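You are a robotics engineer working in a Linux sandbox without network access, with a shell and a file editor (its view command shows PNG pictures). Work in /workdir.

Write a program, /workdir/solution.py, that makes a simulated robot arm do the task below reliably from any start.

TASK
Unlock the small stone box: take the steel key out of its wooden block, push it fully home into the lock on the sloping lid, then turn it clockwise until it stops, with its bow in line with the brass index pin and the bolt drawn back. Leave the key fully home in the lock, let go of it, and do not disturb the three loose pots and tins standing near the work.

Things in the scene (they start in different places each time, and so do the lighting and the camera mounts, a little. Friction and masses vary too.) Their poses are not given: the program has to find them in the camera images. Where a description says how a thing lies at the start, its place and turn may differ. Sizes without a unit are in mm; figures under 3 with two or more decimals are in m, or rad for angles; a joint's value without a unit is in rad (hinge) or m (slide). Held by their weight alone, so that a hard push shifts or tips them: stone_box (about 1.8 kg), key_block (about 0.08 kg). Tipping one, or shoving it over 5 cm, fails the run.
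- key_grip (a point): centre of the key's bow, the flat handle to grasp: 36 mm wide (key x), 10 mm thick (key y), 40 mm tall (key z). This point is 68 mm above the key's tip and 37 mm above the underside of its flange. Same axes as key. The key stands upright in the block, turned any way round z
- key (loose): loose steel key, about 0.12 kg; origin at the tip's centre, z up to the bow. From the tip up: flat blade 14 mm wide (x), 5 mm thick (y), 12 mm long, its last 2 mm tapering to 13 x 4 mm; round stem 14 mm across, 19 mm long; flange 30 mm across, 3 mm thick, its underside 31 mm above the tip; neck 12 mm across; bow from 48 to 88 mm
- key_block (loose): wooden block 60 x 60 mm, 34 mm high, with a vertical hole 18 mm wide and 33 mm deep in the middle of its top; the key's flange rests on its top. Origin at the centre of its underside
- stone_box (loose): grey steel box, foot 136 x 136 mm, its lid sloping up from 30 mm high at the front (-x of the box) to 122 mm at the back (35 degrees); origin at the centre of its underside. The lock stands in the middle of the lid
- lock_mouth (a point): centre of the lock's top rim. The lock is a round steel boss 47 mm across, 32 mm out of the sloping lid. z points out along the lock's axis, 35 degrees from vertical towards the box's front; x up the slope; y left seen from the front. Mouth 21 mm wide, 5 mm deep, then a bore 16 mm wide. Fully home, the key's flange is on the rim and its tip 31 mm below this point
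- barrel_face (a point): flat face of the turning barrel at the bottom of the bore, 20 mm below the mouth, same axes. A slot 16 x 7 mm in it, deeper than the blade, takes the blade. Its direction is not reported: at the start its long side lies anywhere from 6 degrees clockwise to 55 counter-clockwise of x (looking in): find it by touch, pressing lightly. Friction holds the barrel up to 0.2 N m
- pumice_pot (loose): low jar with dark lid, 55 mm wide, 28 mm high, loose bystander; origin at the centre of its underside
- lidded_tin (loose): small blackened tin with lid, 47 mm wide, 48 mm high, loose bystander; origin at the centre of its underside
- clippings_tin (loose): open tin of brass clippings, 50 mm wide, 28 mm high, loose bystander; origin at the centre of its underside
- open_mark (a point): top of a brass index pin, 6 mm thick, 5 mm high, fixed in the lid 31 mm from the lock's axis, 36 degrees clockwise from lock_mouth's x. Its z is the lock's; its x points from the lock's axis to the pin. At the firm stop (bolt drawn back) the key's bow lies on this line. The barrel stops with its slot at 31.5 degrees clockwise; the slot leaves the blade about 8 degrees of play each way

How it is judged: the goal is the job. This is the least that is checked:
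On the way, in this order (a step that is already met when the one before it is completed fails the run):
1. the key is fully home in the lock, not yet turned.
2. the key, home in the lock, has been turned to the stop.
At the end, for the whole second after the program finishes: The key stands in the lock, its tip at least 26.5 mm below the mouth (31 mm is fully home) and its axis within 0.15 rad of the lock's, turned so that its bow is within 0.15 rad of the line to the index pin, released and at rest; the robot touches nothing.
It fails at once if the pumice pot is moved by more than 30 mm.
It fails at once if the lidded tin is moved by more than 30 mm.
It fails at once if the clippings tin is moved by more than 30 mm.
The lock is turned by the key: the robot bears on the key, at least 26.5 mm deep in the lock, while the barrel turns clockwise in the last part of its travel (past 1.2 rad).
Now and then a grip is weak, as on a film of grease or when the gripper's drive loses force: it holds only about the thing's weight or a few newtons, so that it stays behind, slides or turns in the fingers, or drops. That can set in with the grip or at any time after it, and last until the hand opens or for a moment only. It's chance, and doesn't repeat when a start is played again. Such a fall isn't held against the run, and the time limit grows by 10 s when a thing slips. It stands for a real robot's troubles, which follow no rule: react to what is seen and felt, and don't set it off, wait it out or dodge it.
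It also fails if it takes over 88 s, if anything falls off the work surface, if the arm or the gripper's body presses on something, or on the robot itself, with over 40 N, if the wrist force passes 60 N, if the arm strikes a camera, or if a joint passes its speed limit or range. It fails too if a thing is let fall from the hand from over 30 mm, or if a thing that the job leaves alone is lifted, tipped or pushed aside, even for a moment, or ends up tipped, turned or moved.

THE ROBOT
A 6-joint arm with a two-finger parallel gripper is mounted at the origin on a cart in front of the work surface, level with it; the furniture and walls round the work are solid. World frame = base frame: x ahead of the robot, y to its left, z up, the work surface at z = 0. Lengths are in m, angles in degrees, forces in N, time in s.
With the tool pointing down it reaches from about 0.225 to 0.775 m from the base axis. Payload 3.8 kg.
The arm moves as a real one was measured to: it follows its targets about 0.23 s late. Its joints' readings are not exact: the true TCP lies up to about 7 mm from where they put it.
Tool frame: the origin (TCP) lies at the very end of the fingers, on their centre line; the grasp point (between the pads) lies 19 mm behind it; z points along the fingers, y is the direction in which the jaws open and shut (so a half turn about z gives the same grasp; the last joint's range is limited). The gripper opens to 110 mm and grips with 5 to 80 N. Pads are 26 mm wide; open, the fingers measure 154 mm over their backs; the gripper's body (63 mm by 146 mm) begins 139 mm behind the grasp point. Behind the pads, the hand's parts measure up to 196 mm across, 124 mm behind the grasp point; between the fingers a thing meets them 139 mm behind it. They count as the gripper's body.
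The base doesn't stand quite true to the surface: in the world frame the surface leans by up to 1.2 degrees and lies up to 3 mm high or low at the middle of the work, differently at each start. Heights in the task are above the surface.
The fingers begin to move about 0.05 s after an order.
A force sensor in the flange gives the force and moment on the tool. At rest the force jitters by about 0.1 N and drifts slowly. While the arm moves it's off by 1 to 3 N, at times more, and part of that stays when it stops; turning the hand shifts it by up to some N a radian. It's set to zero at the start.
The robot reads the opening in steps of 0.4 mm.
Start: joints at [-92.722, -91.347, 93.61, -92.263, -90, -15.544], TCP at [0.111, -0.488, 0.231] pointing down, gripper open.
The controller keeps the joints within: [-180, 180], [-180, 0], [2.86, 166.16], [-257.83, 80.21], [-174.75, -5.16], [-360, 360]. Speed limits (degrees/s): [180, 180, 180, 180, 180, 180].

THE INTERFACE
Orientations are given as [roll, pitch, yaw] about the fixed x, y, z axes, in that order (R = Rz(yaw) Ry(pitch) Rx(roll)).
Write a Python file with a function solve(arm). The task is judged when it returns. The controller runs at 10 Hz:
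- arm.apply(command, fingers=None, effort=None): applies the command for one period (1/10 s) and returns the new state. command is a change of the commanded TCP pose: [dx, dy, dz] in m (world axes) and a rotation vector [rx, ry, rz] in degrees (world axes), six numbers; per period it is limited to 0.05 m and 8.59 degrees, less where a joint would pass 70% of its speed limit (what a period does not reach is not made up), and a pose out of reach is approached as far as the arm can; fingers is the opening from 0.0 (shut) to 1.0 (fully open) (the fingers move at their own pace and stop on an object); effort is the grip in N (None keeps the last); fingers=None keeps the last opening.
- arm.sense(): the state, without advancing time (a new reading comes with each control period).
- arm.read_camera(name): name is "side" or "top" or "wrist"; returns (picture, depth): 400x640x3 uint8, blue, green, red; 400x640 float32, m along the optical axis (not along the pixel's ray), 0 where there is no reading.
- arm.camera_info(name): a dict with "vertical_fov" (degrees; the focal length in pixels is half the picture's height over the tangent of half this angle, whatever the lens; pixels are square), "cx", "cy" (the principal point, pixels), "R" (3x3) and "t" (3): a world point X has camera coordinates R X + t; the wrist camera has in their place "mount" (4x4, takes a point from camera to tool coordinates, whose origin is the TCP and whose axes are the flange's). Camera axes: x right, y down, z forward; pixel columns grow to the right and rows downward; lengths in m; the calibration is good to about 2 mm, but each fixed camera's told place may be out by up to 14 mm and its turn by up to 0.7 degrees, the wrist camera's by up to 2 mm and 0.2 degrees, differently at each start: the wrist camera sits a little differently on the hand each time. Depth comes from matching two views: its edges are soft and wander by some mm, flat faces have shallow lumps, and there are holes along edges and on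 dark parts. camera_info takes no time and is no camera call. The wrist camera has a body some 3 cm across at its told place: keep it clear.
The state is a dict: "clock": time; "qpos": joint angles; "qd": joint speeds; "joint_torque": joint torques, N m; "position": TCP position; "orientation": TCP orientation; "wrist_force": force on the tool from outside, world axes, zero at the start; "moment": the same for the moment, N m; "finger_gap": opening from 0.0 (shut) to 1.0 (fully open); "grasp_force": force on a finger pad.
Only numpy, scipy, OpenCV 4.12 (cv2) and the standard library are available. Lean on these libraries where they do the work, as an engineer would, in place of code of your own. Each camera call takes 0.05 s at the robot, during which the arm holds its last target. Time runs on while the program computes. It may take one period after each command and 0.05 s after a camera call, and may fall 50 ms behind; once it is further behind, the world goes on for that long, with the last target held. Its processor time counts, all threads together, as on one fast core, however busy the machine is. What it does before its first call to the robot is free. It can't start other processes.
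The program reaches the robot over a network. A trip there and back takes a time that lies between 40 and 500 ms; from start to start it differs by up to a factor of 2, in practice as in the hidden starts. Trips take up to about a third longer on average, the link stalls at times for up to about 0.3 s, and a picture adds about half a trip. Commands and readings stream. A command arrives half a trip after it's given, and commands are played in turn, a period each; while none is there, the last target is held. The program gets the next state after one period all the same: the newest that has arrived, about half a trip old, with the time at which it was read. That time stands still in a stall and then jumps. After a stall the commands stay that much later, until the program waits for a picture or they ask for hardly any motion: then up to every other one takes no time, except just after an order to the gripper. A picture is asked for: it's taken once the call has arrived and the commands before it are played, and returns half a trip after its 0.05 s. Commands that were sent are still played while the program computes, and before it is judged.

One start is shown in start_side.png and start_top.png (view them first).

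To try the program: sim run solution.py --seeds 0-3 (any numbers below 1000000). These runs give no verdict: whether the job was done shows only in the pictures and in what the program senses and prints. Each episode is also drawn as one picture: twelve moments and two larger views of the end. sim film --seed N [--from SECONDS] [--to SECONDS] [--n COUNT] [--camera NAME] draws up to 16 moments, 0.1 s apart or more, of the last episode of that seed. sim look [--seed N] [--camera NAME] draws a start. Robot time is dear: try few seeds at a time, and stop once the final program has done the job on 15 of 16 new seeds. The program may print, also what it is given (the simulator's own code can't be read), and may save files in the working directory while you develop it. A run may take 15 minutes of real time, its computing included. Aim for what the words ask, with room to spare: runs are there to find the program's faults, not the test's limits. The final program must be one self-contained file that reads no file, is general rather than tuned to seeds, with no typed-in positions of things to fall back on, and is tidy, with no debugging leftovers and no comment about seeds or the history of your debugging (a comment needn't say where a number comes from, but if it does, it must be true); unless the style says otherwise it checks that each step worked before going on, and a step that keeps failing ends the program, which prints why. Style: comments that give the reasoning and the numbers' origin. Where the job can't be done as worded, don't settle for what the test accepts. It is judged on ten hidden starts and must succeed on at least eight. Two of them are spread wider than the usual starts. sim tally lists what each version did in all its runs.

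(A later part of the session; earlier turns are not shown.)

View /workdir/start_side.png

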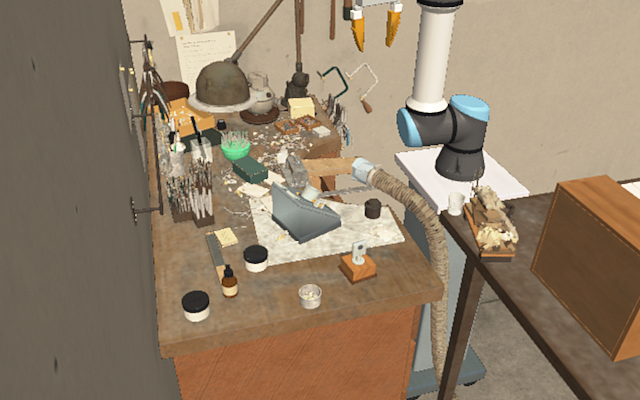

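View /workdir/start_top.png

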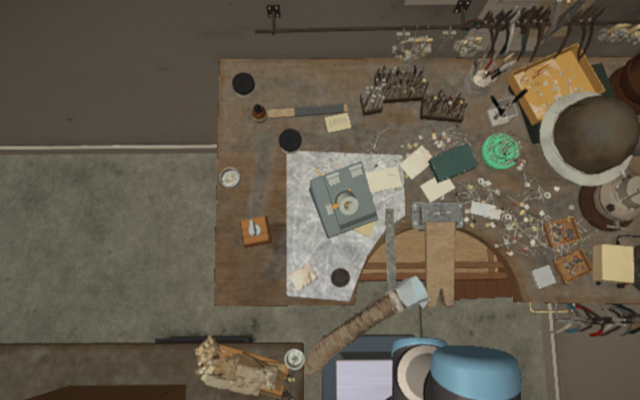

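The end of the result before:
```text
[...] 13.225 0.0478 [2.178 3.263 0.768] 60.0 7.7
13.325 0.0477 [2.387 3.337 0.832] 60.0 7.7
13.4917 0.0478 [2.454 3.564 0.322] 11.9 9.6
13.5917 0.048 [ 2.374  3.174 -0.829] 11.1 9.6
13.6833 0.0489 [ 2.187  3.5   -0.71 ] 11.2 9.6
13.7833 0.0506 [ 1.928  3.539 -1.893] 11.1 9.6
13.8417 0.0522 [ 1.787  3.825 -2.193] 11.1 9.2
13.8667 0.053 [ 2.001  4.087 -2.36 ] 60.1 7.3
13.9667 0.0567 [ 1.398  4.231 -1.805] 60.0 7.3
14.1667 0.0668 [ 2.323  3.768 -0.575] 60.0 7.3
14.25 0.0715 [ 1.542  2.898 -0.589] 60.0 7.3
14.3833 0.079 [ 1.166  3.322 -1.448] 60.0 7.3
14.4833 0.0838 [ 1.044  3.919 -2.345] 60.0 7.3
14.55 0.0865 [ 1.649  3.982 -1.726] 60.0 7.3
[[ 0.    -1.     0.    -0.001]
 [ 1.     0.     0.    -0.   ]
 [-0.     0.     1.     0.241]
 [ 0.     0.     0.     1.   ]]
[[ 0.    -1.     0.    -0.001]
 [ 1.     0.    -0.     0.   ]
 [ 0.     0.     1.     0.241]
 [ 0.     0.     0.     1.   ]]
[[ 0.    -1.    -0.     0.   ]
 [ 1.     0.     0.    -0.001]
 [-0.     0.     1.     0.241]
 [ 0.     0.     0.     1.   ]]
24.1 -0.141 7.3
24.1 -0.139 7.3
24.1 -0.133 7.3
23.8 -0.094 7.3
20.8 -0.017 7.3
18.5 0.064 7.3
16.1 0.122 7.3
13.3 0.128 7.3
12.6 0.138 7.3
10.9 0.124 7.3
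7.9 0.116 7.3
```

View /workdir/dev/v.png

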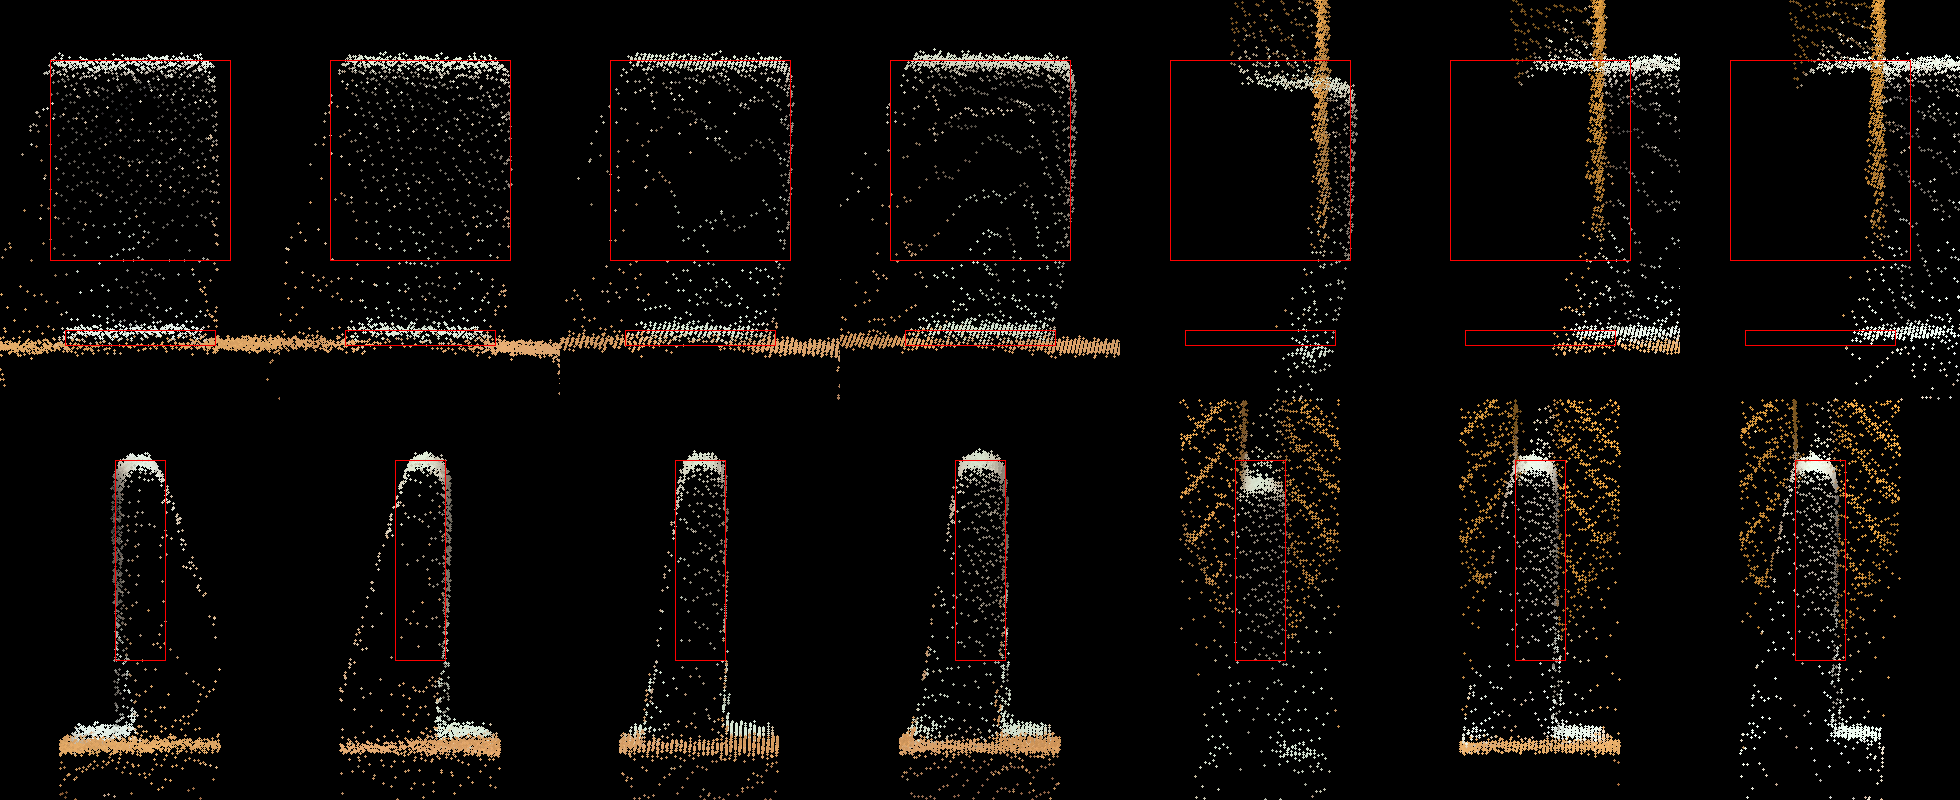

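```bash
cd /workdir/dev; cat > a_head.py <<'E'
"""Take the key from its block, push it home in the lock on the sloping lid and turn it.

The top camera finds block and box to a centimetre or two.  Everything finer is measured
with the wrist camera close to where it is needed, so that the arm's own error (up to
7 mm) drops out.  The slot and the stop are found by touch.

Poses are 4x4 matrices, lengths in m, angles in degrees.  A key frame has its origin at
the tip; the lock frame is the task's lock_mouth.  Angles about the lock's axis count
counter-clockwise, looking in.
"""
import cv2
import numpy as np
from numpy.linalg import inv, norm
from scipy import ndimage, optimize
from scipy.spatial.transform import Rotation

MM = 1e-3

# Sizes from the task description.
KEY_LENGTH = 88 * MM
GRIP_HEIGHT = 68 * MM         # centre of the bow, above the tip
HOME_DEPTH = 31 * MM          # tip to the flange's underside
FLANGE_TOP = 34 * MM
FLANGE_RADIUS = 15 * MM
BLOCK_HEIGHT = 34 * MM
LID_SLOPE = 35
LID_HEIGHT = 76 * MM          # at its middle: the mean of 30 and 122 mm
BOSS_HEIGHT = 32 * MM
BOSS_RADIUS = 23.5 * MM
BARREL_DEPTH = 20 * MM
PIN_ANGLE = -36
PAD_SETBACK = 19 * MM         # grasp point behind the TCP
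FULL_OPENING = 110 * MM


class Failure(Exception):
    """The job cannot go on; the message says why."""


class Setback(Exception):
    """A step did not work, but may after a fresh grip on the key."""


# ---------------------------------------------------------------- geometry

def pose(rotation, position):
    T = np.eye(4)
    T[:3, :3], T[:3, 3] = rotation, position
    return T


def shift(x=0.0, y=0.0, z=0.0):
    return pose(np.eye(3), (x, y, z))


def turn(axis, angle):
    return pose(Rotation.from_euler(axis, angle, degrees=True).as_matrix(), (0, 0, 0))


def transform(T, points):
    return np.asarray(points) @ T[:3, :3].T + T[:3, 3]


def difference(start, end):
    """Translation and rotation vector, in world axes, that lead from one pose to another."""
    rotation = Rotation.from_matrix(end[:3, :3] @ start[:3, :3].T)
    return end[:3, 3] - start[:3, 3], rotation.as_rotvec(degrees=True)


def frame(origin, z, x):
    """Pose with the given z axis, and its x axis as near to `x` as can be."""
    z = np.asarray(z) / norm(z)
    y = np.cross(z, x)
    y /= norm(y)
    return pose(np.column_stack([np.cross(y, z), y, z]), origin)


def heading(vector):
    return np.degrees(np.arctan2(vector[1], vector[0]))


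def polar_grid(angles, radii, z=0.0):
    """Points indexed [angle, radius] in a plane of constant z."""
    a = np.radians(angles)
    x, y = np.outer(np.cos(a), radii), np.outer(np.sin(a), radii)
    return np.dstack([x, y, np.full_like(x, z)])


def fit_plane(points, bands):
    """Frame on the dominant, roughly level plane, straight above or below the origin."""
    if len(points) < 100:
        raise Failure("too few depth readings to fit a surface")
    points = points[::1 + len(points) // 4000]
    A = np.column_stack([points[:, :2], np.ones(len(points))])
    plane = np.array([0, 0, np.median(points[:, 2])])
    for band in bands:            # ever narrower bands shed whatever stands on the plane
        near = abs(points[:, 2] - A @ plane) < band
        plane = np.linalg.lstsq(A[near], points[near, 2], rcond=None)[0]
    return frame((0, 0, plane[2]), (-plane[0], -plane[1], 1), (1, 0, 0))


# Turns a frame with z up into a tool frame pointing down it, the camera on its +x side.
POINT_DOWN = turn("y", 180)
# The tool in the key's frame, with the pads on the middle of the bow's flat faces.
BOW_GRIP = shift(z=GRIP_HEIGHT - PAD_SETBACK) @ POINT_DOWN


E
cat > b_see.py <<'E'
# ---------------------------------------------------------------- seeing

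class View:
    """One picture with its depth, placed in the world."""

    def __init__(self, info, picture, depth, camera, tool=None):
        self.camera, self.tool, self.depth = camera, tool, depth
        self.picture = picture.astype(np.float32)
        self.focal = depth.shape[0] / 2 / np.tan(np.radians(info["vertical_fov"] / 2))
        self.centre = np.array([info["cx"], info["cy"]])
        blue, red = self.picture[..., 0], self.picture[..., 2]
        # Near 0 on steel and above 0.3 on wood, brass and the fingers, however bright the light.
        self.warmth = (red - blue) / (red + blue + 1)

    def points(self, reference):
        """Every pixel's point in the reference frame; NaN where there is no depth."""
        rows, columns = np.indices(self.depth.shape, dtype=np.float32)
        z = np.where(self.depth > 0, self.depth, np.float32("nan"))
        scale = z / float(self.focal)
        cx, cy = map(float, self.centre)
        seen = cv2.merge([(columns - cx) * scale, (rows - cy) * scale, z])
        return cv2.transform(seen, (inv(reference) @ self.camera)[:3])

    def pixels(self, points):
        seen = transform(inv(self.camera), points)
        return seen[..., :2] / seen[..., 2:] * self.focal + self.centre

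    def sample(self, image, grid):
        return cv2.remap(image, self.pixels(grid).astype(np.float32), None, cv2.INTER_LINEAR)


def radius_of(points):
    return np.hypot(points[..., 0], points[..., 1])


class BenchMap:
    """Heights above the bench, on a grid over the part of it that the arm can reach."""
    LOW, HIGH, CELL = np.array([0.25, -0.25]), np.array([0.85, 0.55]), 4 * MM

    def __init__(self, view):
        points = view.points(np.eye(4))
        inside = ((points[..., :2] > self.LOW) & (points[..., :2] < self.HIGH)).all(axis=2)
        inside &= points[..., 2] > -0.05
        points, warmth = points[inside], view.warmth[inside]
        height = transform(inv(fit_plane(points, (0.02, 0.01, 0.005, 0.004))), points)[:, 2]
        order = np.argsort(height)                # so that a cell keeps its highest point
        cells = tuple(self.cell_of(points[order]).T)
        self.height, self.seen, self.warmth = np.zeros((3, *self.cell_of(self.HIGH) + 1))
        self.height[cells], self.seen[cells], self.warmth[cells] = height[order], 1, warmth[order]
        self.x, self.y = np.mgrid[-24:25, -24:25] * self.CELL      # the templates' grid

    def cell_of(self, points):
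        return np.floor((points[..., :2] - self.LOW) / self.CELL).astype(int)

    def best_place(self, score):
        cell = np.unravel_index(score.argmax(), score.shape)
        return shift(*(self.LOW + (np.array(cell) + 0.5) * self.CELL))

    @staticmethod
    def correlate(image, template):
        return cv2.filter2D(image.astype(np.float32), -1, template.astype(np.float32),
                            borderType=cv2.BORDER_CONSTANT)

    def share(self, mask, inner, outer):
        """For every cell, the share of a ring round it that the mask covers."""
        radius = np.hypot(self.x, self.y)
        ring = (radius >= inner) & (radius < outer)
        return self.correlate(mask, ring / ring.sum())

    def find_lock(self):
        """Rough lock frame, from the place and turn at which the lid's ramp fits best."""
        fits = []
        for yaw in range(-90, 91, 6):
            c, s = np.cos(np.radians(yaw)), np.sin(np.radians(yaw))
            x, y = c * self.x + s * self.y, c * self.y - s * self.x
            # The lid, less its soft edges and the boss, which leans towards the front.
            lid = (abs(x) < 0.064) & (abs(y) < 0.064) & (np.hypot(x + 0.012, y) > 0.032)
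            ramp = (LID_HEIGHT + x * np.tan(np.radians(LID_SLOPE))) * lid
            count = self.correlate(self.seen, lid)
            squares = (self.correlate(self.height ** 2, lid) - 2 * self.correlate(self.height, ramp)
                       + self.correlate(self.seen, ramp ** 2))
            error = np.where(count > 0.7 * lid.sum(), squares / np.maximum(count, 1), 1)
            fits.append((error.min(), yaw, self.best_place(-error)))
        error, yaw, place = min(fits, key=lambda fit: fit[0])
        if error > (15 * MM) ** 2:                # the real lid fits to about 6 mm rms
            raise Failure("the top camera does not show the box")
        return (place @ turn("z", yaw) @ shift(z=LID_HEIGHT) @ turn("y", -LID_SLOPE)
                @ shift(z=BOSS_HEIGHT))

    def find_block(self):
        """Rough place of the block: wood of its height, free all round, taller in the middle."""
        wood = (abs(self.height - BLOCK_HEIGHT) < 0.012) & (self.warmth > 0.25)
        score = (self.share(wood, 0.016, 0.030) + 0.5 * self.share(self.height > 0.045, 0, 0.008)
                 - 0.5 * self.share(self.height > 0.02, 0.048, 0.058))
        if score.max() < 0.6:                     # a perfect match scores 1.5
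            raise Failure("the top camera does not show the key's block")
        return self.best_place(score)


def mount_correction(view):
    """Sideways error of the wrist camera's told place, read off the wide open fingers.

    Left in, its up to 2 mm would put the key off the axis that the hand turns about,
    and the stem has only 1 mm of room in the bore.
    """
    x, y, z = np.moveaxis(view.points(view.tool), 2, 0)
    along = (z > -0.10) & (z < -0.02)
    inner = along & (abs(x) < 8 * MM) & (abs(abs(y) - FULL_OPENING / 2) < 4 * MM)
    flanks = along & (abs(x + FLANK) < 4 * MM) & (abs(y) > 0.059) & (abs(y) < 0.07)
    left, right = inner & (y > 0), inner & (y < 0)
    if min(left.sum(), right.sum(), flanks.sum()) < 30:
        raise Failure("the wrist camera does not show the open fingers")
    return shift(-FLANK - np.median(x[flanks]), -(np.median(y[left]) + np.median(y[right])) / 2)


def centre_on_circle(view, image, guess, radius, reaches):
    """Slide a frame in its own plane onto the centre of a circular edge in the image.

    Colour edges are sharp where depth edges wander.  Where too little of the circle
    shows, the guess is returned as it is.
    """
    angles = np.arange(0, 360, 4)
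    height = np.nan_to_num(view.points(guess)[..., 2])
    found = guess
    for reach in reaches:
        spokes = polar_grid(angles, radius + np.arange(-reach, reach, 0.1 * MM))
        grid = transform(found, spokes)
        profiles = np.atleast_3d(view.sample(image, grid))
        slope = norm(ndimage.gaussian_filter1d(profiles, 4, axis=1, order=1, mode="nearest"), axis=2)
        steepest = np.arange(len(angles)), slope.argmax(axis=1)
        clear = view.sample(height, grid)[steepest] < 5 * MM      # not behind bow or fingers
        if clear.sum() < 20:
            return guess
        edge = spokes[steepest][clear, :2]
        fit = optimize.least_squares(lambda c: (norm(edge - c * MM, axis=1) - radius) / MM,
                                     (0, 0), loss="cauchy", f_scale=reach / MM / 6)
        found = found @ shift(*fit.x * MM)
    return found if (abs(fit.fun) < 0.5).sum() >= 20 else guess


def find_bow(view, socket):
    """Middle of the top of a free-standing key, and its bow's direction, in the socket's frame.

    The socket is the top of the block or the mouth of the lock.  None if no key stands in it.
    """
    points = view.points(socket)
    points = points[(radius_of(points) < 0.04) & (points[..., 2] > 0.045)
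                    & (points[..., 2] < 0.085) & (view.warmth < 0.25)]
    if len(points) < 100:
        return None
    top = points[abs(points[:, 2] - np.percentile(points[:, 2], 80)) < 4.5 * MM]
    direction = np.linalg.eigh(np.cov(top[:, :2].T))[1][:, 1]
    # The soft edges pull the readings down, so the upper quartile is the true height.
    return np.array([*top[:, :2].mean(axis=0), np.percentile(top[:, 2], 75)]), np.append(direction, 0)


def find_bench(view, place):
    """Frame on the bench at a place; it leans by up to 1.2 degrees, and a standing key with it."""
    level = shift(*place[:2, 3])
    points = view.points(level)
    near = (radius_of(points) < 0.16) & (abs(points[..., 2]) < 0.02)
    return level @ fit_plane(points[near], (0.008, 0.003, 0.0015))


def find_key_in_block(view, block, facing):
    """Pose of the key in its block, its x axis on the side of `facing`; None if it is not there."""
    socket = find_bench(view, block) @ shift(z=BLOCK_HEIGHT)
    for _ in range(2):            # the rough place may at first cut off one end of the bow
        bow = find_bow(view, socket)
        if bow is None:
            return None
        top, direction = bow
        socket = socket @ shift(*top[:2])
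    points = view.points(socket)
    wood = (abs(radius_of(points) - 0.023) < 0.004) & (abs(points[..., 2]) < 0.006)
    if wood.sum() < 50:
        return None
    flange = socket @ shift(z=np.median(points[wood, 2]) + FLANGE_TOP - HOME_DEPTH)
    redness = view.picture[..., 2] - view.picture[..., 0]
    flange = centre_on_circle(view, redness, flange, FLANGE_RADIUS, (5 * MM, 1.5 * MM))
    direction = socket[:3, :3] @ direction
    direction *= np.copysign(1, direction @ facing)
    return frame(flange[:3, 3], flange[:3, 2], direction) @ shift(z=-FLANGE_TOP)


def level_with_lid(view, lock):
    """The lock frame made parallel to the lid, the boss's height above it."""
    points = view.points(lock)
    x, y, z = np.moveaxis(points, 2, 0)
    # The plain part of the lid: outside the boss, short of the hinges and of the bolt's side.
    plain = (radius_of(points) > 0.034) & (abs(x) < 0.05) & (y > -0.06) & (y < 0.028)
    plain &= abs(z + BOSS_HEIGHT) < 0.028
    return lock @ fit_plane(points[plain], (0.012, 0.004, 0.002, 0.0015)) @ shift(z=BOSS_HEIGHT)


def find_boss(view, lock):
    """Bring a rough lock frame to within a millimetre or two; the whole rim must be in view."""
    for _ in range(2):
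        lock = level_with_lid(view, lock)
        points = view.points(lock)
        rim = (radius_of(points) < 0.06) & (abs(points[..., 2]) < 4 * MM)
        if rim.sum() < 300:
            raise Failure("the wrist camera does not show the lock")
        lock = frame(transform(lock, [*points[rim, :2].mean(axis=0), 0]), lock[:3, 2], (0, 0, 1))
    return lock


def refine_lock(view, lock):
    """Exact lock frame: axis from the lid, centre from the rim, turn from the brass pin."""
    lock = level_with_lid(view, lock)
    lock = centre_on_circle(view, view.picture, lock, BOSS_RADIUS, (3 * MM, 1.2 * MM))
    angles = PIN_ANGLE + np.arange(-16, 16, 0.25)
    arc = polar_grid(angles, np.linspace(29, 33, 9) * MM, z=5 * MM - BOSS_HEIGHT)
    brass = view.sample(view.warmth, transform(lock, arc)).mean(axis=1)
    brass -= np.median(brass)
    if brass.max() < 0.12:        # pin hidden: the slope alone gives x to about 2 degrees
        return lock
    pin = np.average(angles, weights=np.maximum(brass - brass.max() / 2, 0))
    return lock @ turn("z", pin - PIN_ANGLE)


def find_key_in_lock(view, lock):
    """Pose, in the lock's frame, of a key standing free in the lock; None if there is none."""
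    bow = find_bow(view, lock)
    if bow is None:
        return None
    top, direction = bow
    if top[2] < KEY_LENGTH - HOME_DEPTH + 2 * MM:
        top[:2] = 0               # with its flange on the rim it stands square
    # Short of that it leans, about the upper part of the bore.
    axis = top - (0, 0, -12 * MM)
    return frame(top, axis, direction * np.copysign(1, direction[0])) @ shift(z=-KEY_LENGTH)


def key_distance(points):
    """Signed distance from points in the key's frame to its surface."""
    def solid(*excess):
        excess = np.array(excess)
        return norm(np.maximum(excess, 0), axis=0) + np.minimum(excess.max(axis=0), 0)

    x, y, z = (points / MM).T
    r = np.hypot(x, y)
    return MM * np.min([solid(abs(x) - 7, abs(y) - 2.5, abs(z - 6) - 6),          # blade
                        solid(r - 7, abs(z - 21.5) - 9.5),                        # stem
                        solid(r - 15, abs(z - 32.5) - 1.5),                       # flange
                        solid(r - 6, abs(z - 41) - 7),                            # neck
                        solid(abs(x) - 18, abs(y) - 5, abs(z - 68) - 20)], axis=0)  # bow


def measure_grip(view, below):
    """The tool's pose in the frame of the key it holds; None if the hand is empty.

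    Between flat pads the key can only slide and pivot in the bow's plane.  Those three
    numbers are fitted so that the steel that shows lies on the key's surface, and no edge
    of the key lies where the camera sees past the hand.  What is not well above the xy
    plane of `below` is background.
    """
    nominal = view.tool @ inv(BOW_GRIP)
    points = view.points(nominal)
    held = (view.points(below)[..., 2] > 6 * MM) & (points[..., 2] > -0.02)
    # Depth smears across an outline; such pixels show as steps of many mm.
    step = cv2.morphologyEx(view.depth, cv2.MORPH_GRADIENT, np.ones((3, 3), np.uint8))
    steel = points[held & (step < 9 * MM) & (view.warmth < 0.2) & (abs(points[..., 0]) < 0.045)
                   & (abs(points[..., 1]) < 0.016) & (points[..., 2] < 0.11)].astype(float)
    if len(steel) < 40:
        return None
    past = ((view.depth > 0) & ~held).astype(np.uint8)
    overhang = cv2.distanceTransform(past, cv2.DIST_L2, 3)
    edges = np.vstack([polar_grid(np.arange(0, 360, 10), [FLANGE_RADIUS], FLANGE_TOP)[:, 0],
                       MM * np.array([(18, y, z) for y in range(-3, 4) for z in (49, 68, 87)])])

    def moved(slide):
        return (shift(slide[0] * MM, 0, GRIP_HEIGHT + slide[1] * MM) @ turn("y", slide[2])
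                @ shift(z=-GRIP_HEIGHT))

    def misfit(slide):
        key = moved(slide)
        columns, rows = view.pixels(transform(nominal @ key, edges)).T
        return np.append(key_distance(transform(inv(key), steel)) / MM,
                         ndimage.map_coordinates(overhang, [rows, columns], float, order=1))

    drop = (np.percentile(steel[:, 2], 80) - KEY_LENGTH) / MM
    fits = [optimize.least_squares(misfit, (0.5, drop, pivot), loss="cauchy", f_scale=0.7,
                                   max_nfev=25, ftol=1e-4) for pivot in (-15, 1, 20)]
    return inv(moved(min(fits, key=lambda fit: fit.cost).x)) @ BOW_GRIP


E
cat > t1.py <<'E'
FLANK=.012
exec(open('a_head.py').read()+open('b_see.py').read())
import pickle,glob,time
np.set_printoptions(suppress=True,precision=2,linewidth=150)
for f in sorted(glob.glob('p[12]_*.pkl')):
    d=pickle.load(open(f,'rb'));info,im,dep=d['top'];t=time.process_time()
    B=BenchMap(View(info,im,dep,inv(pose(info['R'],info['t']))));L=B.find_lock();blk=B.find_block();print(f,time.process_time()-t)
    for i,(n,info,im,dep,T) in enumerate(d['shots']):
        t=time.process_time()
        if i==0:C=mount_correction(View(info,im,dep,T@info['mount'],T));print('corr',C[:2,3]*1e3)
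        v=View(info,im,dep,T@C@info['mount'],T)
        if n in('key0','key1','pre'):
            K=find_key_in_block(v,blk,[1,0,0]);print(n,K[:3,3]*1e3,np.degrees(K[:2,2]),heading(K[:,0]).round(1))
        if n in('lock0','lock1','home','turned','end'):
            if n=='lock0':L=find_boss(v,L)
            L=refine_lock(v,L);print(n,L[:3,3]*1e3,np.degrees(L[:3,2]),np.degrees(L[2,1]).round(2))
        if n=='end':
            k=find_key_in_lock(v,L);print('  key',k[:3,3]*1e3,np.degrees(k[:2,2]),heading(k[:,0]))
        if 'p2' in f and n in('held0','held1','lock0','lock1','home','turned'):
            g=measure_grip(v,K@shift(z=.031) if 'held' in n else L);m=BOW_GRIP@inv(g);print('  ',n,'tip',m[:3,3]*1e3,'pitch',np.degrees(m[0,2]).round(2),'t',round(time.process_time()-t,2))
E
OMP_NUM_THREADS=1 python3 t1.py
```

```text
p1_1799214957951.pkl 0.27424522800000006
corr [0.03 1.31]
lock0 [593.87 155.34  96.22] [-32.44   3.39  47.11] 0.27
lock1 [593.67 155.5   96.  ] [-32.39   3.43  47.14] 0.65
key0 [483.26 270.28  -0.21] [ 0.24 -0.7 ] 66.5
key1 [483.31 270.78  -0.27] [ 0.21 -0.89] 66.6
p1_1799214961591.pkl 0.27854425299999996
corr [ 0.61 -0.22]
lock0 [596.73  28.68  98.38] [-29.14 -13.92  47.33] 0.3
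lock1 [596.68  28.33  99.28] [-29.23 -13.83  47.3 ] 0.46
key0 [552.54 289.41  -1.26] [1.47 0.03] -22.3
key1 [552.26 289.55  -1.16] [ 1.51 -0.02] -22.3
p2_1799215807782.pkl 0.23702493999999996
corr [0.09 1.27]
key0 [483.16 270.27  -0.24] [ 0.23 -0.71] 65.9
key1 [483.18 270.59  -0.27] [ 0.21 -0.87] 68.4
pre [483.39 270.21  -0.26] [ 0.21 -0.89] 68.2
   held0 tip [13.25  0.   -0.93] pitch -0.05 t 0.04
   held1 tip [14.34  0.   -0.81] pitch -0.71 t 0.04
lock0 [593.79 155.76  95.9 ] [-32.39   3.41  47.14] 0.68
   lock0 tip [14.78  0.   -0.76] pitch -0.94 t 0.08
lock1 [593.64 155.32  96.18] [-32.34   3.29  47.18] 0.36
   lock1 tip [14.7   0.   -0.76] pitch -1.11 t 0.09
home [595.51 152.95  89.18] [-32.53   2.4   47.11] 1.1
   home tip [15.95  0.   -0.59] pitch -1.91 t 0.1
turned [595.55 152.07  89.4 ] [-32.44   2.36  47.17] 1.13
   turned tip [15.46  0.   -0.47] pitch -1.67 t 0.1
end [595.74 152.5   89.28] [-32.48   2.31  47.15] 1.17
Traceback (most recent call last):
  File "/workdir/dev/t1.py", line 18, in <module>
    k=find_key_in_lock(v,L);print('  key',k[:3,3]*1e3,np.degrees(k[:2,2]),heading(k[:,0]))
                                          ~^^^^^^
TypeError: 'NoneType' object is not subscriptable
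```

```bash
cd /workdir/dev; sed -i "s/FLANK=.012/FLANK=.0117/; s/k=find_key_in_lock(v,L);print/k=find_key_in_lock(v,L);k is None or print/" t1.py; OMP_NUM_THREADS=1 python3 t1.py | tail -19
```

```text
   turned tip [15.16  0.   -0.47] pitch -1.67 t 0.07
end [595.68 150.27  89.34] [-32.48   2.31  47.14] 1.16
p2_1799216061197.pkl 0.28890034899999995
corr [ 0.94 -0.25]
key0 [552.14 289.47  -1.33] [1.48 0.03] -23.8
key1 [552.26 289.42  -1.12] [1.49 0.06] -23.1
pre [552.52 289.06  -1.08] [1.46 0.02] -19.2
   held0 tip [-4.66  0.    0.27] pitch 3.22 t 0.05
   held1 tip [-4.3   0.   -4.11] pitch 2.91 t 0.06
lock0 [596.97  28.72  98.69] [-29.29 -13.82  47.26] 0.26
   lock0 tip [-3.    0.   -4.22] pitch 2.08 t 0.09
lock1 [596.32  28.37  98.35] [-29.09 -13.92  47.36] 0.3
   lock1 tip [-1.95  0.   -4.45] pitch 1.13 t 0.06
home [599.55  28.88  97.96] [-29.06 -13.81  47.41] -0.12
   home tip [-3.99  0.   -3.97] pitch 2.65 t 0.06
turned [599.47  29.95  98.01] [-29.23 -13.65  47.35] 0.63
   turned tip [-2.73  0.   -4.26] pitch 1.75 t 0.06
end [600.13  30.49  98.44] [-29.28 -13.62  47.32] 0.57
  key [  0.     0.   -30.32] [0. 0.] -35.84358895537826
```

```bash
cd /workdir/dev; python3 - <<'E'
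s=open('a_head.py').read()
s=s.replace('''FULL_OPENING = 110 * MM
''','''FULL_OPENING = 110 * MM
KEY_WEIGHT = 1.2              # N

# Measured on the robot.
FLANK = 11.7 * MM             # centre line to a finger's ribbed side, as depth shows it
LEVER = 0.28                  # force sensor to the key's stem

GRIP_FORCE = 70               # N; the fingers are soft, and twist less under a firm grip
OPEN_GAP = 40 * MM            # 15 mm of room each side of the bow, yet a narrow hand
ATTEMPTS = 4                  # at any one step
''')
open('a_head.py','w').write(s)
s=open('b_see.py').read()
s=s.replace('''    points = points[(radius_of(points) < 0.04) & (points[..., 2] > 0.045)
                    & (points[..., 2] < 0.085) & (view.warmth < 0.25)]
''','''    points = points[largest_patch((radius_of(points) < 0.05) & (points[..., 2] > 0.045)
                                  & (points[..., 2] < 0.085) & (view.warmth < 0.25))]
''')
s=s.replace('''class BenchMap:''','''def largest_patch(mask):
    count, labels, stats, _ = cv2.connectedComponentsWithStats(mask.astype(np.uint8))
    return mask if count < 2 else labels == 1 + stats[1:, cv2.CC_STAT_AREA].argmax()


class BenchMap:''')
open('b_see.py','w').write(s)
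E
cat > c_move.py <<'E'
# ---------------------------------------------------------------- moving

class Robot:
    """The arm, driven by absolute tool poses."""

    def __init__(self, arm):
        self.arm = arm
        self.states = [arm.sense()]
        self.target = self.tool
        self.mount = arm.camera_info("wrist")["mount"]

    @property
    def state(self):
        return self.states[-1]

    @property
    def tool(self):
        rotation = Rotation.from_euler("xyz", self.state["orientation"], degrees=True)
        return pose(rotation.as_matrix(), self.state["position"])

    @property
    def gap(self):
        return self.state["finger_gap"] * FULL_OPENING

    def grip_is_weak(self):
        """The pads have lost their force, or have shut on nothing."""
        return self.state["grasp_force"] < GRIP_FORCE / 2 or self.gap < 3 * MM

    def report(self, message):
        print(f"{self.state['clock']:5.1f} s  {message}")

    def step(self, target=None, gap=None):
        """One control period."""
        target = self.target if target is None else target
        command = np.concatenate(difference(self.target, target))
        fingers = None if gap is None else gap / FULL_OPENING
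        self.states.append(self.arm.apply(command, fingers=fingers, effort=GRIP_FORCE))
        self.target = target

    def move(self, goal, speed=0.25, round_base=False, abort=None):
        """Glide to a pose, straight or on an arc round the base.  False if `abort` stopped it.

        The controller drops what exceeds 0.5 m/s or 86 degrees/s, so peaks stay below that.
        """
        start, peak_spin = self.target, 65
        travel, spin = difference(start, goal)
        a, b = complex(*start[:2, 3]), complex(*goal[:2, 3])
        length = norm(travel)
        if round_base:
            length = np.hypot(max(abs(a), abs(b)) * abs(np.log(b / a)), travel[2])
        periods = max(3, int(np.ceil(10 * np.pi / 2 * max(length / speed, norm(spin) / peak_spin))))
        for share in (1 - np.cos(np.linspace(0, np.pi, periods + 1)[1:])) / 2:
            position = start[:3, 3] + share * travel
            if round_base:
                on_arc = a * (b / a) ** share
                position[:2] = on_arc.real, on_arc.imag
            rotation = Rotation.from_rotvec(share * spin, degrees=True).as_matrix()
            self.step(pose(rotation @ start[:3, :3], position))
            if abort and abort():
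                return False
        return True

    def settle(self):
        """Wait until the readings, however late, show the arm at rest at its target."""
        goal = self.target
        for _ in range(2):
            for _ in range(20):
                self.step()
                travel, spin = difference(self.tool, goal)
                still = max(abs(state["qd"]).max() for state in self.states[-2:]) < 0.4
                if still and norm(travel) < 1.5 * MM and norm(spin) < 0.4:
                    return
            if norm(travel) < 4 * MM and norm(spin) < 1:      # only held off by a contact
                return
            self.target = self.tool           # the controller cut a step short: make it up
            self.move(goal, speed=0.1)
        raise Failure("the arm cannot reach its target")

    def look(self):
        self.settle()
        picture, depth = self.arm.read_camera("wrist")
        self.states.append(self.arm.sense())
        return View(self.arm.camera_info("wrist"), picture, depth, self.tool @ self.mount, self.tool)

    def look_from_above(self):
        info = self.arm.camera_info("top")
        return View(info, *self.arm.read_camera("top"), inv(pose(info["R"], info["t"])))

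    def close(self):
        """Shut the fingers; True once they press on something."""
        for _ in range(18):
            self.step(gap=0)
            if self.state["grasp_force"] > 0.9 * GRIP_FORCE:
                break
        return not self.grip_is_weak()

    def open(self, gap=OPEN_GAP):
        for _ in range(30):
            self.step(gap=gap)
            if self.gap > gap - 3 * MM:
                return
        raise Failure("the fingers do not open")


# ---------------------------------------------------------------- feeling

class LockWork:
    """Works the held key along and about the lock's axis, by touch.

    The box starts to slide at about 10 N along the axis, the contact is about 12 N/mm
    stiff, and a command takes up to 0.8 s to show in the readings.  So the key runs only
    to just short of where the camera puts a surface, and creeps from there.
    """
    RUN = 0.7 * MM            # per period
    CREEP = 0.045 * MM        # per period: overshoots a contact by up to 0.36 mm, or 4 N
    MARGIN = 1.1 * MM         # twice the camera's usual error in depth
    TOUCH = 1.8               # N; clear of the sensor's error in slow motion
    PRESS = 4.0               # N
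    GAIN = 0.005 * MM         # per N and period: half of what would ring with that delay

    def __init__(self, robot, lock, holding):
        """Zero the force sensor.  The hand is at rest and touches nothing but a held key."""
        self.robot, self.lock, self.grip = robot, lock, BOW_GRIP
        self.offset, self.depth, self.angle = np.zeros(2), 0.0, 0.0
        for _ in range(3):
            robot.step()
        self.zero = self.raw_wrench(4)
        if not holding:
            weight = -KEY_WEIGHT * lock[2, :3]
            self.zero += np.append(weight, np.cross((0, 0, -LEVER), weight))

    def raw_wrench(self, count):
        axes = self.lock[:3, :3]
        return np.median([np.append(state["wrist_force"] @ axes, state["moment"] @ axes)
                          for state in self.robot.states[-count:]], axis=0)

    @property
    def wrench(self):
        return self.raw_wrench(3) - self.zero

    @property
    def force(self):
        """With which the lock pushes the key out."""
        return self.wrench[2]

    @property
    def torque(self):
        """With which the lock resists a clockwise turn."""
        return self.wrench[5]

    @property
    def felt_depth(self):
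        return -(inv(self.lock) @ self.robot.tool @ inv(self.grip))[2, 3]

    @property
    def felt_angle(self):
        return heading((inv(self.lock) @ self.robot.tool @ inv(self.grip))[:, 0])

    def tool_target(self):
        return self.lock @ shift(*self.offset, -self.depth) @ turn("z", self.angle) @ self.grip

    def line_up(self, grip, depth, angle):
        self.grip, self.depth, self.angle = grip, depth, angle
        self.robot.move(self.tool_target(), speed=0.03)

    def step(self, deeper=0.0, further=0.0):
        self.depth += deeper
        self.angle += further
        self.robot.step(self.tool_target())
        # Less deep than this, the safest place for a slipping key is further in.
        if self.robot.grip_is_weak() and self.felt_depth > STANDING_DEPTH + self.MARGIN:
            raise Setback("the grip went weak in the lock")

    def pressing(self):
        """The step in depth that keeps up a light pressure."""
        return np.clip(self.GAIN * (self.PRESS - self.force), -self.CREEP, self.CREEP)

    def give_way(self):
        """Let the mouth's cone and the bore steer the key.

        The moment shows side forces far more finely than the force does.  Turning the hand
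        shifts its zero, so this is of use only on the way in, before any turning.
        """
        side = np.array([-self.wrench[4], self.wrench[3]]) / LEVER
        self.offset += 0.02 * MM * (side - np.clip(side, -0.6, 0.6))

    def run_to(self, depth, steer=False):
        """Advance where the way should be free; only press lightly while it is not."""
        blocked = 0
        while self.depth < depth or self.felt_depth < depth - 2 * self.MARGIN:
            if steer:
                self.give_way()
            free = self.force < self.PRESS and self.depth < depth
            blocked += not free
            if blocked > 40:
                raise Setback(f"the key jams {self.felt_depth / MM:.0f} mm into the lock")
            self.depth = min(self.depth + self.RUN, depth) if free else self.depth + self.pressing()
            self.step()

    def creep_to(self, depth, pace=1.0):
        """True if the key touches something before it gets to this depth."""
        for _ in range(150):
            if self.force > self.TOUCH:
                return True
            if self.felt_depth > depth:
                return False
            self.step(deeper=pace * self.CREEP)
        raise Setback("the key does not advance")

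    def find_slot(self):
        """Press on the barrel's face and turn until the blade drops into the slot.

        The search goes counter-clockwise, so that it can never unlock a key not yet home.
        """
        self.run_to(BARREL_DEPTH - self.MARGIN, steer=True)
        face, dropped_at, pace = BARREL_DEPTH, self.angle, 1.0
        while self.creep_to(face + self.MARGIN, pace):
            face, pace = self.felt_depth, 2.0
            for _ in range(4):                # let the pressure build up
                self.step(deeper=self.pressing())
            while self.force > 0.7 * self.TOUCH:
                if self.felt_angle > LAST_ANGLE or self.depth > BARREL_DEPTH + 4 * MM:
                    raise Setback("the blade did not find the slot")
                self.step(deeper=self.pressing(), further=1.1)
                dropped_at = self.felt_angle
        # The tapered tip drops in up to 13 degrees early, and that is noticed some 3 degrees
        # late: going on by 7 leaves the blade near the middle of its play.
        for further in np.full(4, (dropped_at + 7 - self.angle) / 4):
            self.step(deeper=self.CREEP, further=further)
        self.robot.report(f"slot found near {self.angle:.0f} degrees")

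    def push_home(self):
        self.run_to(HOME_DEPTH - self.MARGIN)
        firm = 0
        for _ in range(100):
            # Rubbing in the bore can pass for a touch; only the rim stands a full press.
            firm = firm + 1 if self.force > 0.8 * self.PRESS else 0
            if firm == 4:
                return
            if self.felt_depth > HOME_DEPTH + 2 * self.MARGIN:
                break
            self.step(deeper=self.pressing() if firm else self.CREEP)
        raise Setback("the flange was not felt on the rim")

    def turn_to_stop(self):
        """Turn clockwise until the torque rises above the barrel's friction, then ease off.

        The key meets the stop at -39.5 degrees (31.5 and 8 of play).  The hand gets there
        later, for the fingers twist by about 3 degrees for every 0.1 N m.
        """
        seated = self.depth

        def turn_by(angle):
            depth = np.clip(self.depth + self.pressing(), seated - 0.7 * MM, seated + 1.5 * MM)
            self.step(deeper=depth - self.depth, further=angle)

        running = []
        while self.felt_angle > -38 or len(running) < 3:
            if self.torque > 0.55 or self.angle < -60:        # friction is 0.2 N m or so
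                raise Setback("the key sticks short of the stop")
            turn_by(-np.clip(self.angle + 38, 0.4, 3.0))
            running.append(self.torque)
        friction = np.median(running[-3:])
        while self.torque < max(friction + 0.1, 0.3):
            if self.angle < -62:
                raise Setback("no firm stop was felt")
            turn_by(-0.4)
        self.robot.report(f"stop felt with the hand at {self.felt_angle:.0f} degrees: "
                          f"{self.torque:.2f} N m, against {friction:.2f} while turning")
        # Back to the pin, within the play: the fingers unwind and the barrel stays put.
        for angle in np.full(6, (PIN_ANGLE - 1 - self.angle) / 6):
            turn_by(angle)


E
cat > e_job.py <<'E'
# ---------------------------------------------------------------- the job

class Job:
    def __init__(self, arm):
        self.robot = Robot(arm)
        self.bench = BenchMap(self.robot.look_from_above())
        self.lock, self.block = self.bench.find_lock(), self.bench.find_block()

    def run(self):
        self.take_from_block(self.locate_key())
        standing = None           # the key's pose while it stands free in the lock
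        for _ in range(ATTEMPTS):
            try:
                work = self.offer_to_lock() if standing is None else self.take_in_lock(standing)
                self.unlock(work)
                standing = self.let_go()
                if self.is_unlocked(standing):
                    return
            except Setback as setback:
                self.robot.report(setback)
                if self.withdraw_if_shallow():
                    standing = None
                    continue
                standing = self.let_go()
            if standing is None:
                self.take_from_block(self.recover_key())
        raise Failure(f"the box is still locked after {ATTEMPTS} attempts")

    def locate_key(self):
        """Go to the block, calibrate the wrist camera there, and return the key's pose."""
        robot = self.robot
        # At the start's height the hand clears everything on this side of the bench.
        robot.move(self.block @ shift(z=0.21) @ POINT_DOWN, speed=0.45, round_base=True)
        robot.move(self.block @ shift(z=CLEAR_HEIGHT) @ POINT_DOWN)
        view = robot.look()
        robot.mount = mount_correction(view) @ robot.mount
        view.camera = view.tool @ robot.mount
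        key = find_key_in_block(view, self.block, self.lock[:3, 0])
        if key is None:
            raise Failure("there is no key in the block")
        # The top camera is out by much the same at the box as here.
        error = shift(*(key[:2, 3] - self.block[:2, 3]))
        self.block, self.lock = error @ self.block, error @ self.lock
        return key

    def take_from_block(self, key):
        """Grip the bow and draw the key out; if it slips, set it back and grip afresh."""
        robot = self.robot
        for _ in range(ATTEMPTS):
            robot.step(gap=OPEN_GAP)
            robot.move(key @ shift(z=0.05) @ BOW_GRIP)
            robot.move(key @ BOW_GRIP, speed=0.12)
            closer = find_key_in_block(robot.look(), key, key[:3, 0])
            if closer is not None:    # the turn is kept: the pads square the bow up anyway
                key = frame(closer[:3, 3], closer[:3, 2], key[:3, 0])
            robot.move(key @ BOW_GRIP, speed=0.03)
            robot.settle()
            grip = BOW_GRIP
            if robot.close() and robot.move(key @ shift(z=0.05) @ grip, speed=0.08,
                                            abort=robot.grip_is_weak):
                grip = measure_grip(robot.look(), key @ shift(z=HOME_DEPTH))
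                if grip is not None and not has_slipped(grip) and not robot.grip_is_weak():
                    robot.report("key taken from the block")
                    return
            robot.report("the grip on the key is weak")
            key = self.set_back(key)
        raise Failure("the key keeps slipping from the fingers")

    def set_back(self, key):
        """Lower the key into the block, however it now sits in the hand, and find it again."""
        robot = self.robot
        grip = measure_grip(robot.look(), key @ shift(z=HOME_DEPTH))
        if grip is not None:
            grip = trusted(grip)
            height = (inv(key) @ robot.tool @ inv(grip))[2, 3]
            robot.move(key @ shift(z=height) @ grip, speed=0.05)
            robot.move(key @ shift(z=min(height, 3 * MM)) @ grip, speed=0.06)
        robot.open()
        robot.move(key @ shift(z=0.06) @ BOW_GRIP)
        found = find_key_in_block(robot.look(), key, key[:3, 0])
        return self.recover_key() if found is None else found

    def offer_to_lock(self):
        """Carry the key over, measure lock and grip, and hold the tip in front of the mouth."""
        robot = self.robot
        tip = (robot.target @ inv(BOW_GRIP))[:3, 3]
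        if norm(tip - self.lock[:3, 3]) > 0.06:
            robot.move(shift(z=CLEAR_HEIGHT - tip[2]) @ robot.target)
        # Down the slope from the lock, the camera sees the whole rim past the key.
        robot.move(self.lock @ shift(-0.035, 0, 0.04) @ turn("z", FIRST_ANGLE) @ BOW_GRIP)
        view = robot.look()
        self.lock = refine_lock(view, find_boss(view, self.lock))
        grip = self.grip_seen_in(view)
        robot.move(self.lock @ shift(z=STANDOFF) @ turn("z", FIRST_ANGLE) @ grip, speed=0.1)
        view = robot.look()
        self.lock = refine_lock(view, self.lock)
        grip = self.grip_seen_in(view)
        work = LockWork(robot, self.lock, holding=True)
        work.line_up(grip, -STANDOFF / 2, FIRST_ANGLE)
        return work

    def grip_seen_in(self, view):
        grip = measure_grip(view, self.lock) if self.robot.gap > 3 * MM else None
        if grip is None:
            raise Setback("the key has fallen from the hand")
        if has_slipped(grip):
            self.robot.report("the key has shifted in the hand; allowing for it")
        return trusted(grip)

    def take_in_lock(self, key):
        """Grip a key that stands in the lock, and set it square, just clear of what it rests on."""
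        robot = self.robot
        robot.move(self.lock @ key @ shift(z=0.045) @ BOW_GRIP)
        robot.move(self.lock @ key @ BOW_GRIP, speed=0.1)
        robot.settle()
        work = LockWork(robot, self.lock, holding=False)
        if not robot.close():
            raise Setback("the fresh grip is weak")
        depth = -key[2, 3] - LockWork.MARGIN
        work.line_up(BOW_GRIP, depth, heading(key[:, 0]))
        if depth < BARREL_DEPTH:
            work.line_up(BOW_GRIP, depth, FIRST_ANGLE)
        return work

    def unlock(self, work):
        if work.depth < BARREL_DEPTH:
            work.find_slot()
        work.push_home()
        # The hand's depth proves nothing if the key has slid in it, so look before turning.
        depth = self.depth_seen()
        if depth is None or depth < HOME_DEPTH - 1.5 * MM:
            raise Setback("the key is not home")
        self.robot.report(f"key home, {depth / MM:.1f} mm deep")
        work.turn_to_stop()

    def depth_seen(self):
        """How deep the camera sees the held key's tip in the lock; None if the hand is empty."""
        view = self.robot.look()
        self.lock = level_with_lid(view, self.lock)
        grip = measure_grip(view, self.lock) if self.robot.gap > 3 * MM else None
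        return None if grip is None else -(inv(self.lock) @ view.tool @ inv(grip))[2, 3]

    def withdraw_if_shallow(self):
        """Draw back a held key that is not deep enough to be let go; True if so."""
        depth = self.depth_seen()
        if depth is None or depth > STANDING_DEPTH:
            return False
        self.robot.move(shift(*self.lock[:3, 2] * (max(depth, 0) + 0.02)) @ self.robot.target, speed=0.05)
        return True

    def let_go(self):
        """Open, back off clear of the bow, and return the key's pose in the lock, or None."""
        robot = self.robot
        robot.settle()
        robot.open()
        robot.move(robot.target @ shift(z=-0.055), speed=0.12)
        view = robot.look()
        self.lock = refine_lock(view, self.lock)
        return find_key_in_lock(view, self.lock)

    def is_unlocked(self, key):
        if key is None:
            return False
        depth, off_pin = -key[2, 3], heading(key[:, 0]) - PIN_ANGLE
        self.robot.report(f"key let go {depth / MM:.1f} mm deep, its bow {off_pin:+.1f} degrees from the pin")
        return depth > HOME_DEPTH - 2 * MM and abs(off_pin) < 7

    def recover_key(self):
        raise Failure("the key is lost")


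def solve(arm):
    try:
        Job(arm).run()
        print("The box is unlocked.")
    except Failure as failure:
        print(f"Stopped: {failure}.")
E
cat >> b_see.py <<'E'
def slip_of(grip):
    """How far the tip lies from where a true grip puts it: across the key, and along it."""
    return (BOW_GRIP @ inv(grip))[[0, 2], 3]


def has_slipped(grip):
    across, along = abs(slip_of(grip))
    return across > GRIP_NOISE or along > 2 * MM


def trusted(grip):
    """A measured grip, less any sideways slip small enough to be only the fit's noise."""
    across, along = slip_of(grip)
    return grip if abs(across) > GRIP_NOISE else shift(z=-along) @ BOW_GRIP


E
python3 - <<'E'
s=open('a_head.py').read()
s=s.replace('''LEVER = 0.28                  # force sensor to the key's stem
''','''LEVER = 0.28                  # force sensor to the key's stem
GRIP_NOISE = 3.5 * MM         # the most that the camera misplaces a held key's tip sideways
''').replace('''ATTEMPTS =''','''CLEAR_HEIGHT = 0.15           # above the box (122 mm), the tallest thing near the work
STANDOFF = 8 * MM             # tip to mouth for the last look at the lock
STANDING_DEPTH = 16 * MM      # from here on the stem is at the bore and the key stands alone
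FIRST_ANGLE, LAST_ANGLE = -8, 62      # the search; the slot lies between -6 and 55
ATTEMPTS =''')
open('a_head.py','w').write(s)
E
touch d_rec.py
cat > rec.py <<'E'

import pickle,time
_solve=solve
FAULT=None
class Rec:
    def __init__(s,arm):s.a=arm;s.log=[];s.shots=[];s.work=None;s.job=None;s.mem={}
    def sense(s):return s.a.sense()
    def camera_info(s,n):return s.a.camera_info(n)
    def read_camera(s,n):
        r=s.a.read_camera(n);s.shots.append((n,s.a.camera_info(n),*r,s.a.sense(),s.job.robot.mount.copy(),getattr(s.job,'lock',None)));return r
    def apply(s,c,fingers=None,effort=None):
        if FAULT:fingers,effort=FAULT(s,fingers,effort)
        w=s.work;x=None
        if w is not None and hasattr(w,'zero'):x=np.r_[w.depth*1e3,w.felt_depth*1e3,w.angle,w.felt_angle,w.offset*1e3,w.wrench]
        r=s.a.apply(c,fingers=fingers,effort=effort);s.log.append((r,x));return r
def solve(arm):
    R=Rec(arm);wi=LockWork.__init__;ji=Job.__init__
    def w(s,*a,**k):R.work=s;wi(s,*a,**k)
    def j(s,*a,**k):R.job=s;ji(s,*a,**k)
    LockWork.__init__=w;Job.__init__=j
    mg=measure_grip
    def m(*a):
        g=mg(*a);print('      grip',None if g is None else (slip_of(g)*1e3).round(1),None if g is None else np.degrees((BOW_GRIP@inv(g))[0,2]).round(1));return g
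    globals()['measure_grip']=m
    try:_solve(R)
    finally:
        name='/workdir/dev/r_%d.pkl'%(time.time()*1000%1e9)
        wk=[round(r['clock'],1) for r,_ in R.log if 1<r['grasp_force']<50]
        Ls=[x[-1] for x in R.shots[5:]]+[R.job.lock]
        print('     ',name,'lowforce',wk,'box moved',((Ls[-1]-Ls[0])[:3,3]*1e3).round(1))
        pickle.dump(dict(log=R.log,shots=R.shots),open(name,'wb'))
E
cat > build.sh <<'E'
cd /workdir/dev; cat a_head.py b_see.py c_move.py d_rec.py e_job.py > ../solution.py; cat ../solution.py rec.py > run.py
E
cat > tr.py <<'E'
import pickle,sys,numpy as np
d=pickle.load(open(sys.argv[1],'rb'));a,b,k=map(float,sys.argv[2:5])
for r,x in d['log'][::int(k)]:
    if a<r['clock']<b:print('%.1f g%.0f/%.1f'%(r['clock'],r['grasp_force'],r['finger_gap']*110),(r['position']*1e3).round(1) if x is None else 'd %.2f %.2f a %.1f %.1f o %.1f %.1f F %.1f %.1f %.1f M %.2f %.2f %.3f'%tuple(x))
E
sh build.sh; cd ..; sim run dev/run.py --seeds 2-4
```

```text
seed 2: ran (52.68 s, 0.17 s of it while the program computed)
  peaks (forces smoothed over 0.04 s; joint_speed as a share of its limit): {'wrist_N': 6.28, 'joint_speed': 0.34}
  printed:
          grip [-1.6 -0.3] 0.1
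     13.8 s  key taken from the block
          grip [-0.9 -0.4] -0.3
          grip [ 0.1 -0.6] -1.1
     33.2 s  slot found near 9 degrees
          grip [-2.1 -0.3] 0.6
     40.6 s  key home, 31.8 mm deep
     46.4 s  stop felt with the hand at -52 degrees: 0.32 N m, against 0.22 while turning
     51.2 s  key let go 30.0 mm deep, its bow +3.2 degrees from the pin
    The box is unlocked.
          /workdir/dev/r_217514927.pkl lowforce [] box moved [0.4 0.5 0.2]
seed 3: ran (47.79 s, 0.63 s of it while the program computed)
  peaks (forces smoothed over 0.04 s; joint_speed as a share of its limit): {'wrist_N': 7.04, 'joint_speed': 0.32}
  printed:
          grip [ 0.3 -0.2] -0.8
     11.9 s  key taken from the block
          grip [-0.5 -0.2] -0.1
          grip [ 0.2 -0.2] -0.8
     29.4 s  slot found near 17 degrees
          grip [-1.4 -0.1] 0.4
     35.7 s  key home, 31.5 mm deep
     41.8 s  stop felt with the hand at -52 degrees: 0.33 N m, against 0.23 while turning
     46.3 s  key let go 30.0 mm deep, its bow +3.1 degrees from the pin
    The box is unlocked.
          /workdir/dev/r_217504060.pkl lowforce [] box moved [ 0.3  0.4 -0.3]
seed 4: ran (65.14 s, 0.24 s of it while the program computed)
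  peaks (forces smoothed over 0.04 s; joint_speed as a share of its limit): {'wrist_N': 6.19, 'joint_speed': 0.46}
  printed:
     11.2 s  the grip on the key is weak
          grip [-1.8 -0.2] 0.7
          grip [-2.  -0.1] 0.8
     24.0 s  key taken from the block
          grip [-0.9 -0.3] 0.1
          grip [-0.2 -0.4] -0.6
     44.1 s  slot found near 23 degrees
          grip [-2.3 -0.1] 1.1
     51.5 s  key home, 31.7 mm deep
     58.1 s  stop felt with the hand at -53 degrees: 0.34 N m, against 0.23 while turning
     63.6 s  key let go 30.1 mm deep, its bow +3.5 degrees from the pin
    The box is unlocked.
          /workdir/dev/r_217539909.pkl lowforce [11.2, 11.4, 11.5, 11.5, 11.6, 11.8, 11.9, 12.0, 12.0, 12.1, 12.2, 12.3, 13.2, 13.3, 13.5, 13.6, 13.6, 13.7, 13.8, 13.9, 14.0, 14.1, 14.3] box moved [ 4.8  2.8 -4.8]
seed 2 drawn, picture: /workdir/pics/film_8_2.png
seed 3 drawn, picture: /workdir/pics/film_8_3.png
seed 4 drawn, picture: /workdir/pics/film_8_4.png
3 run
```

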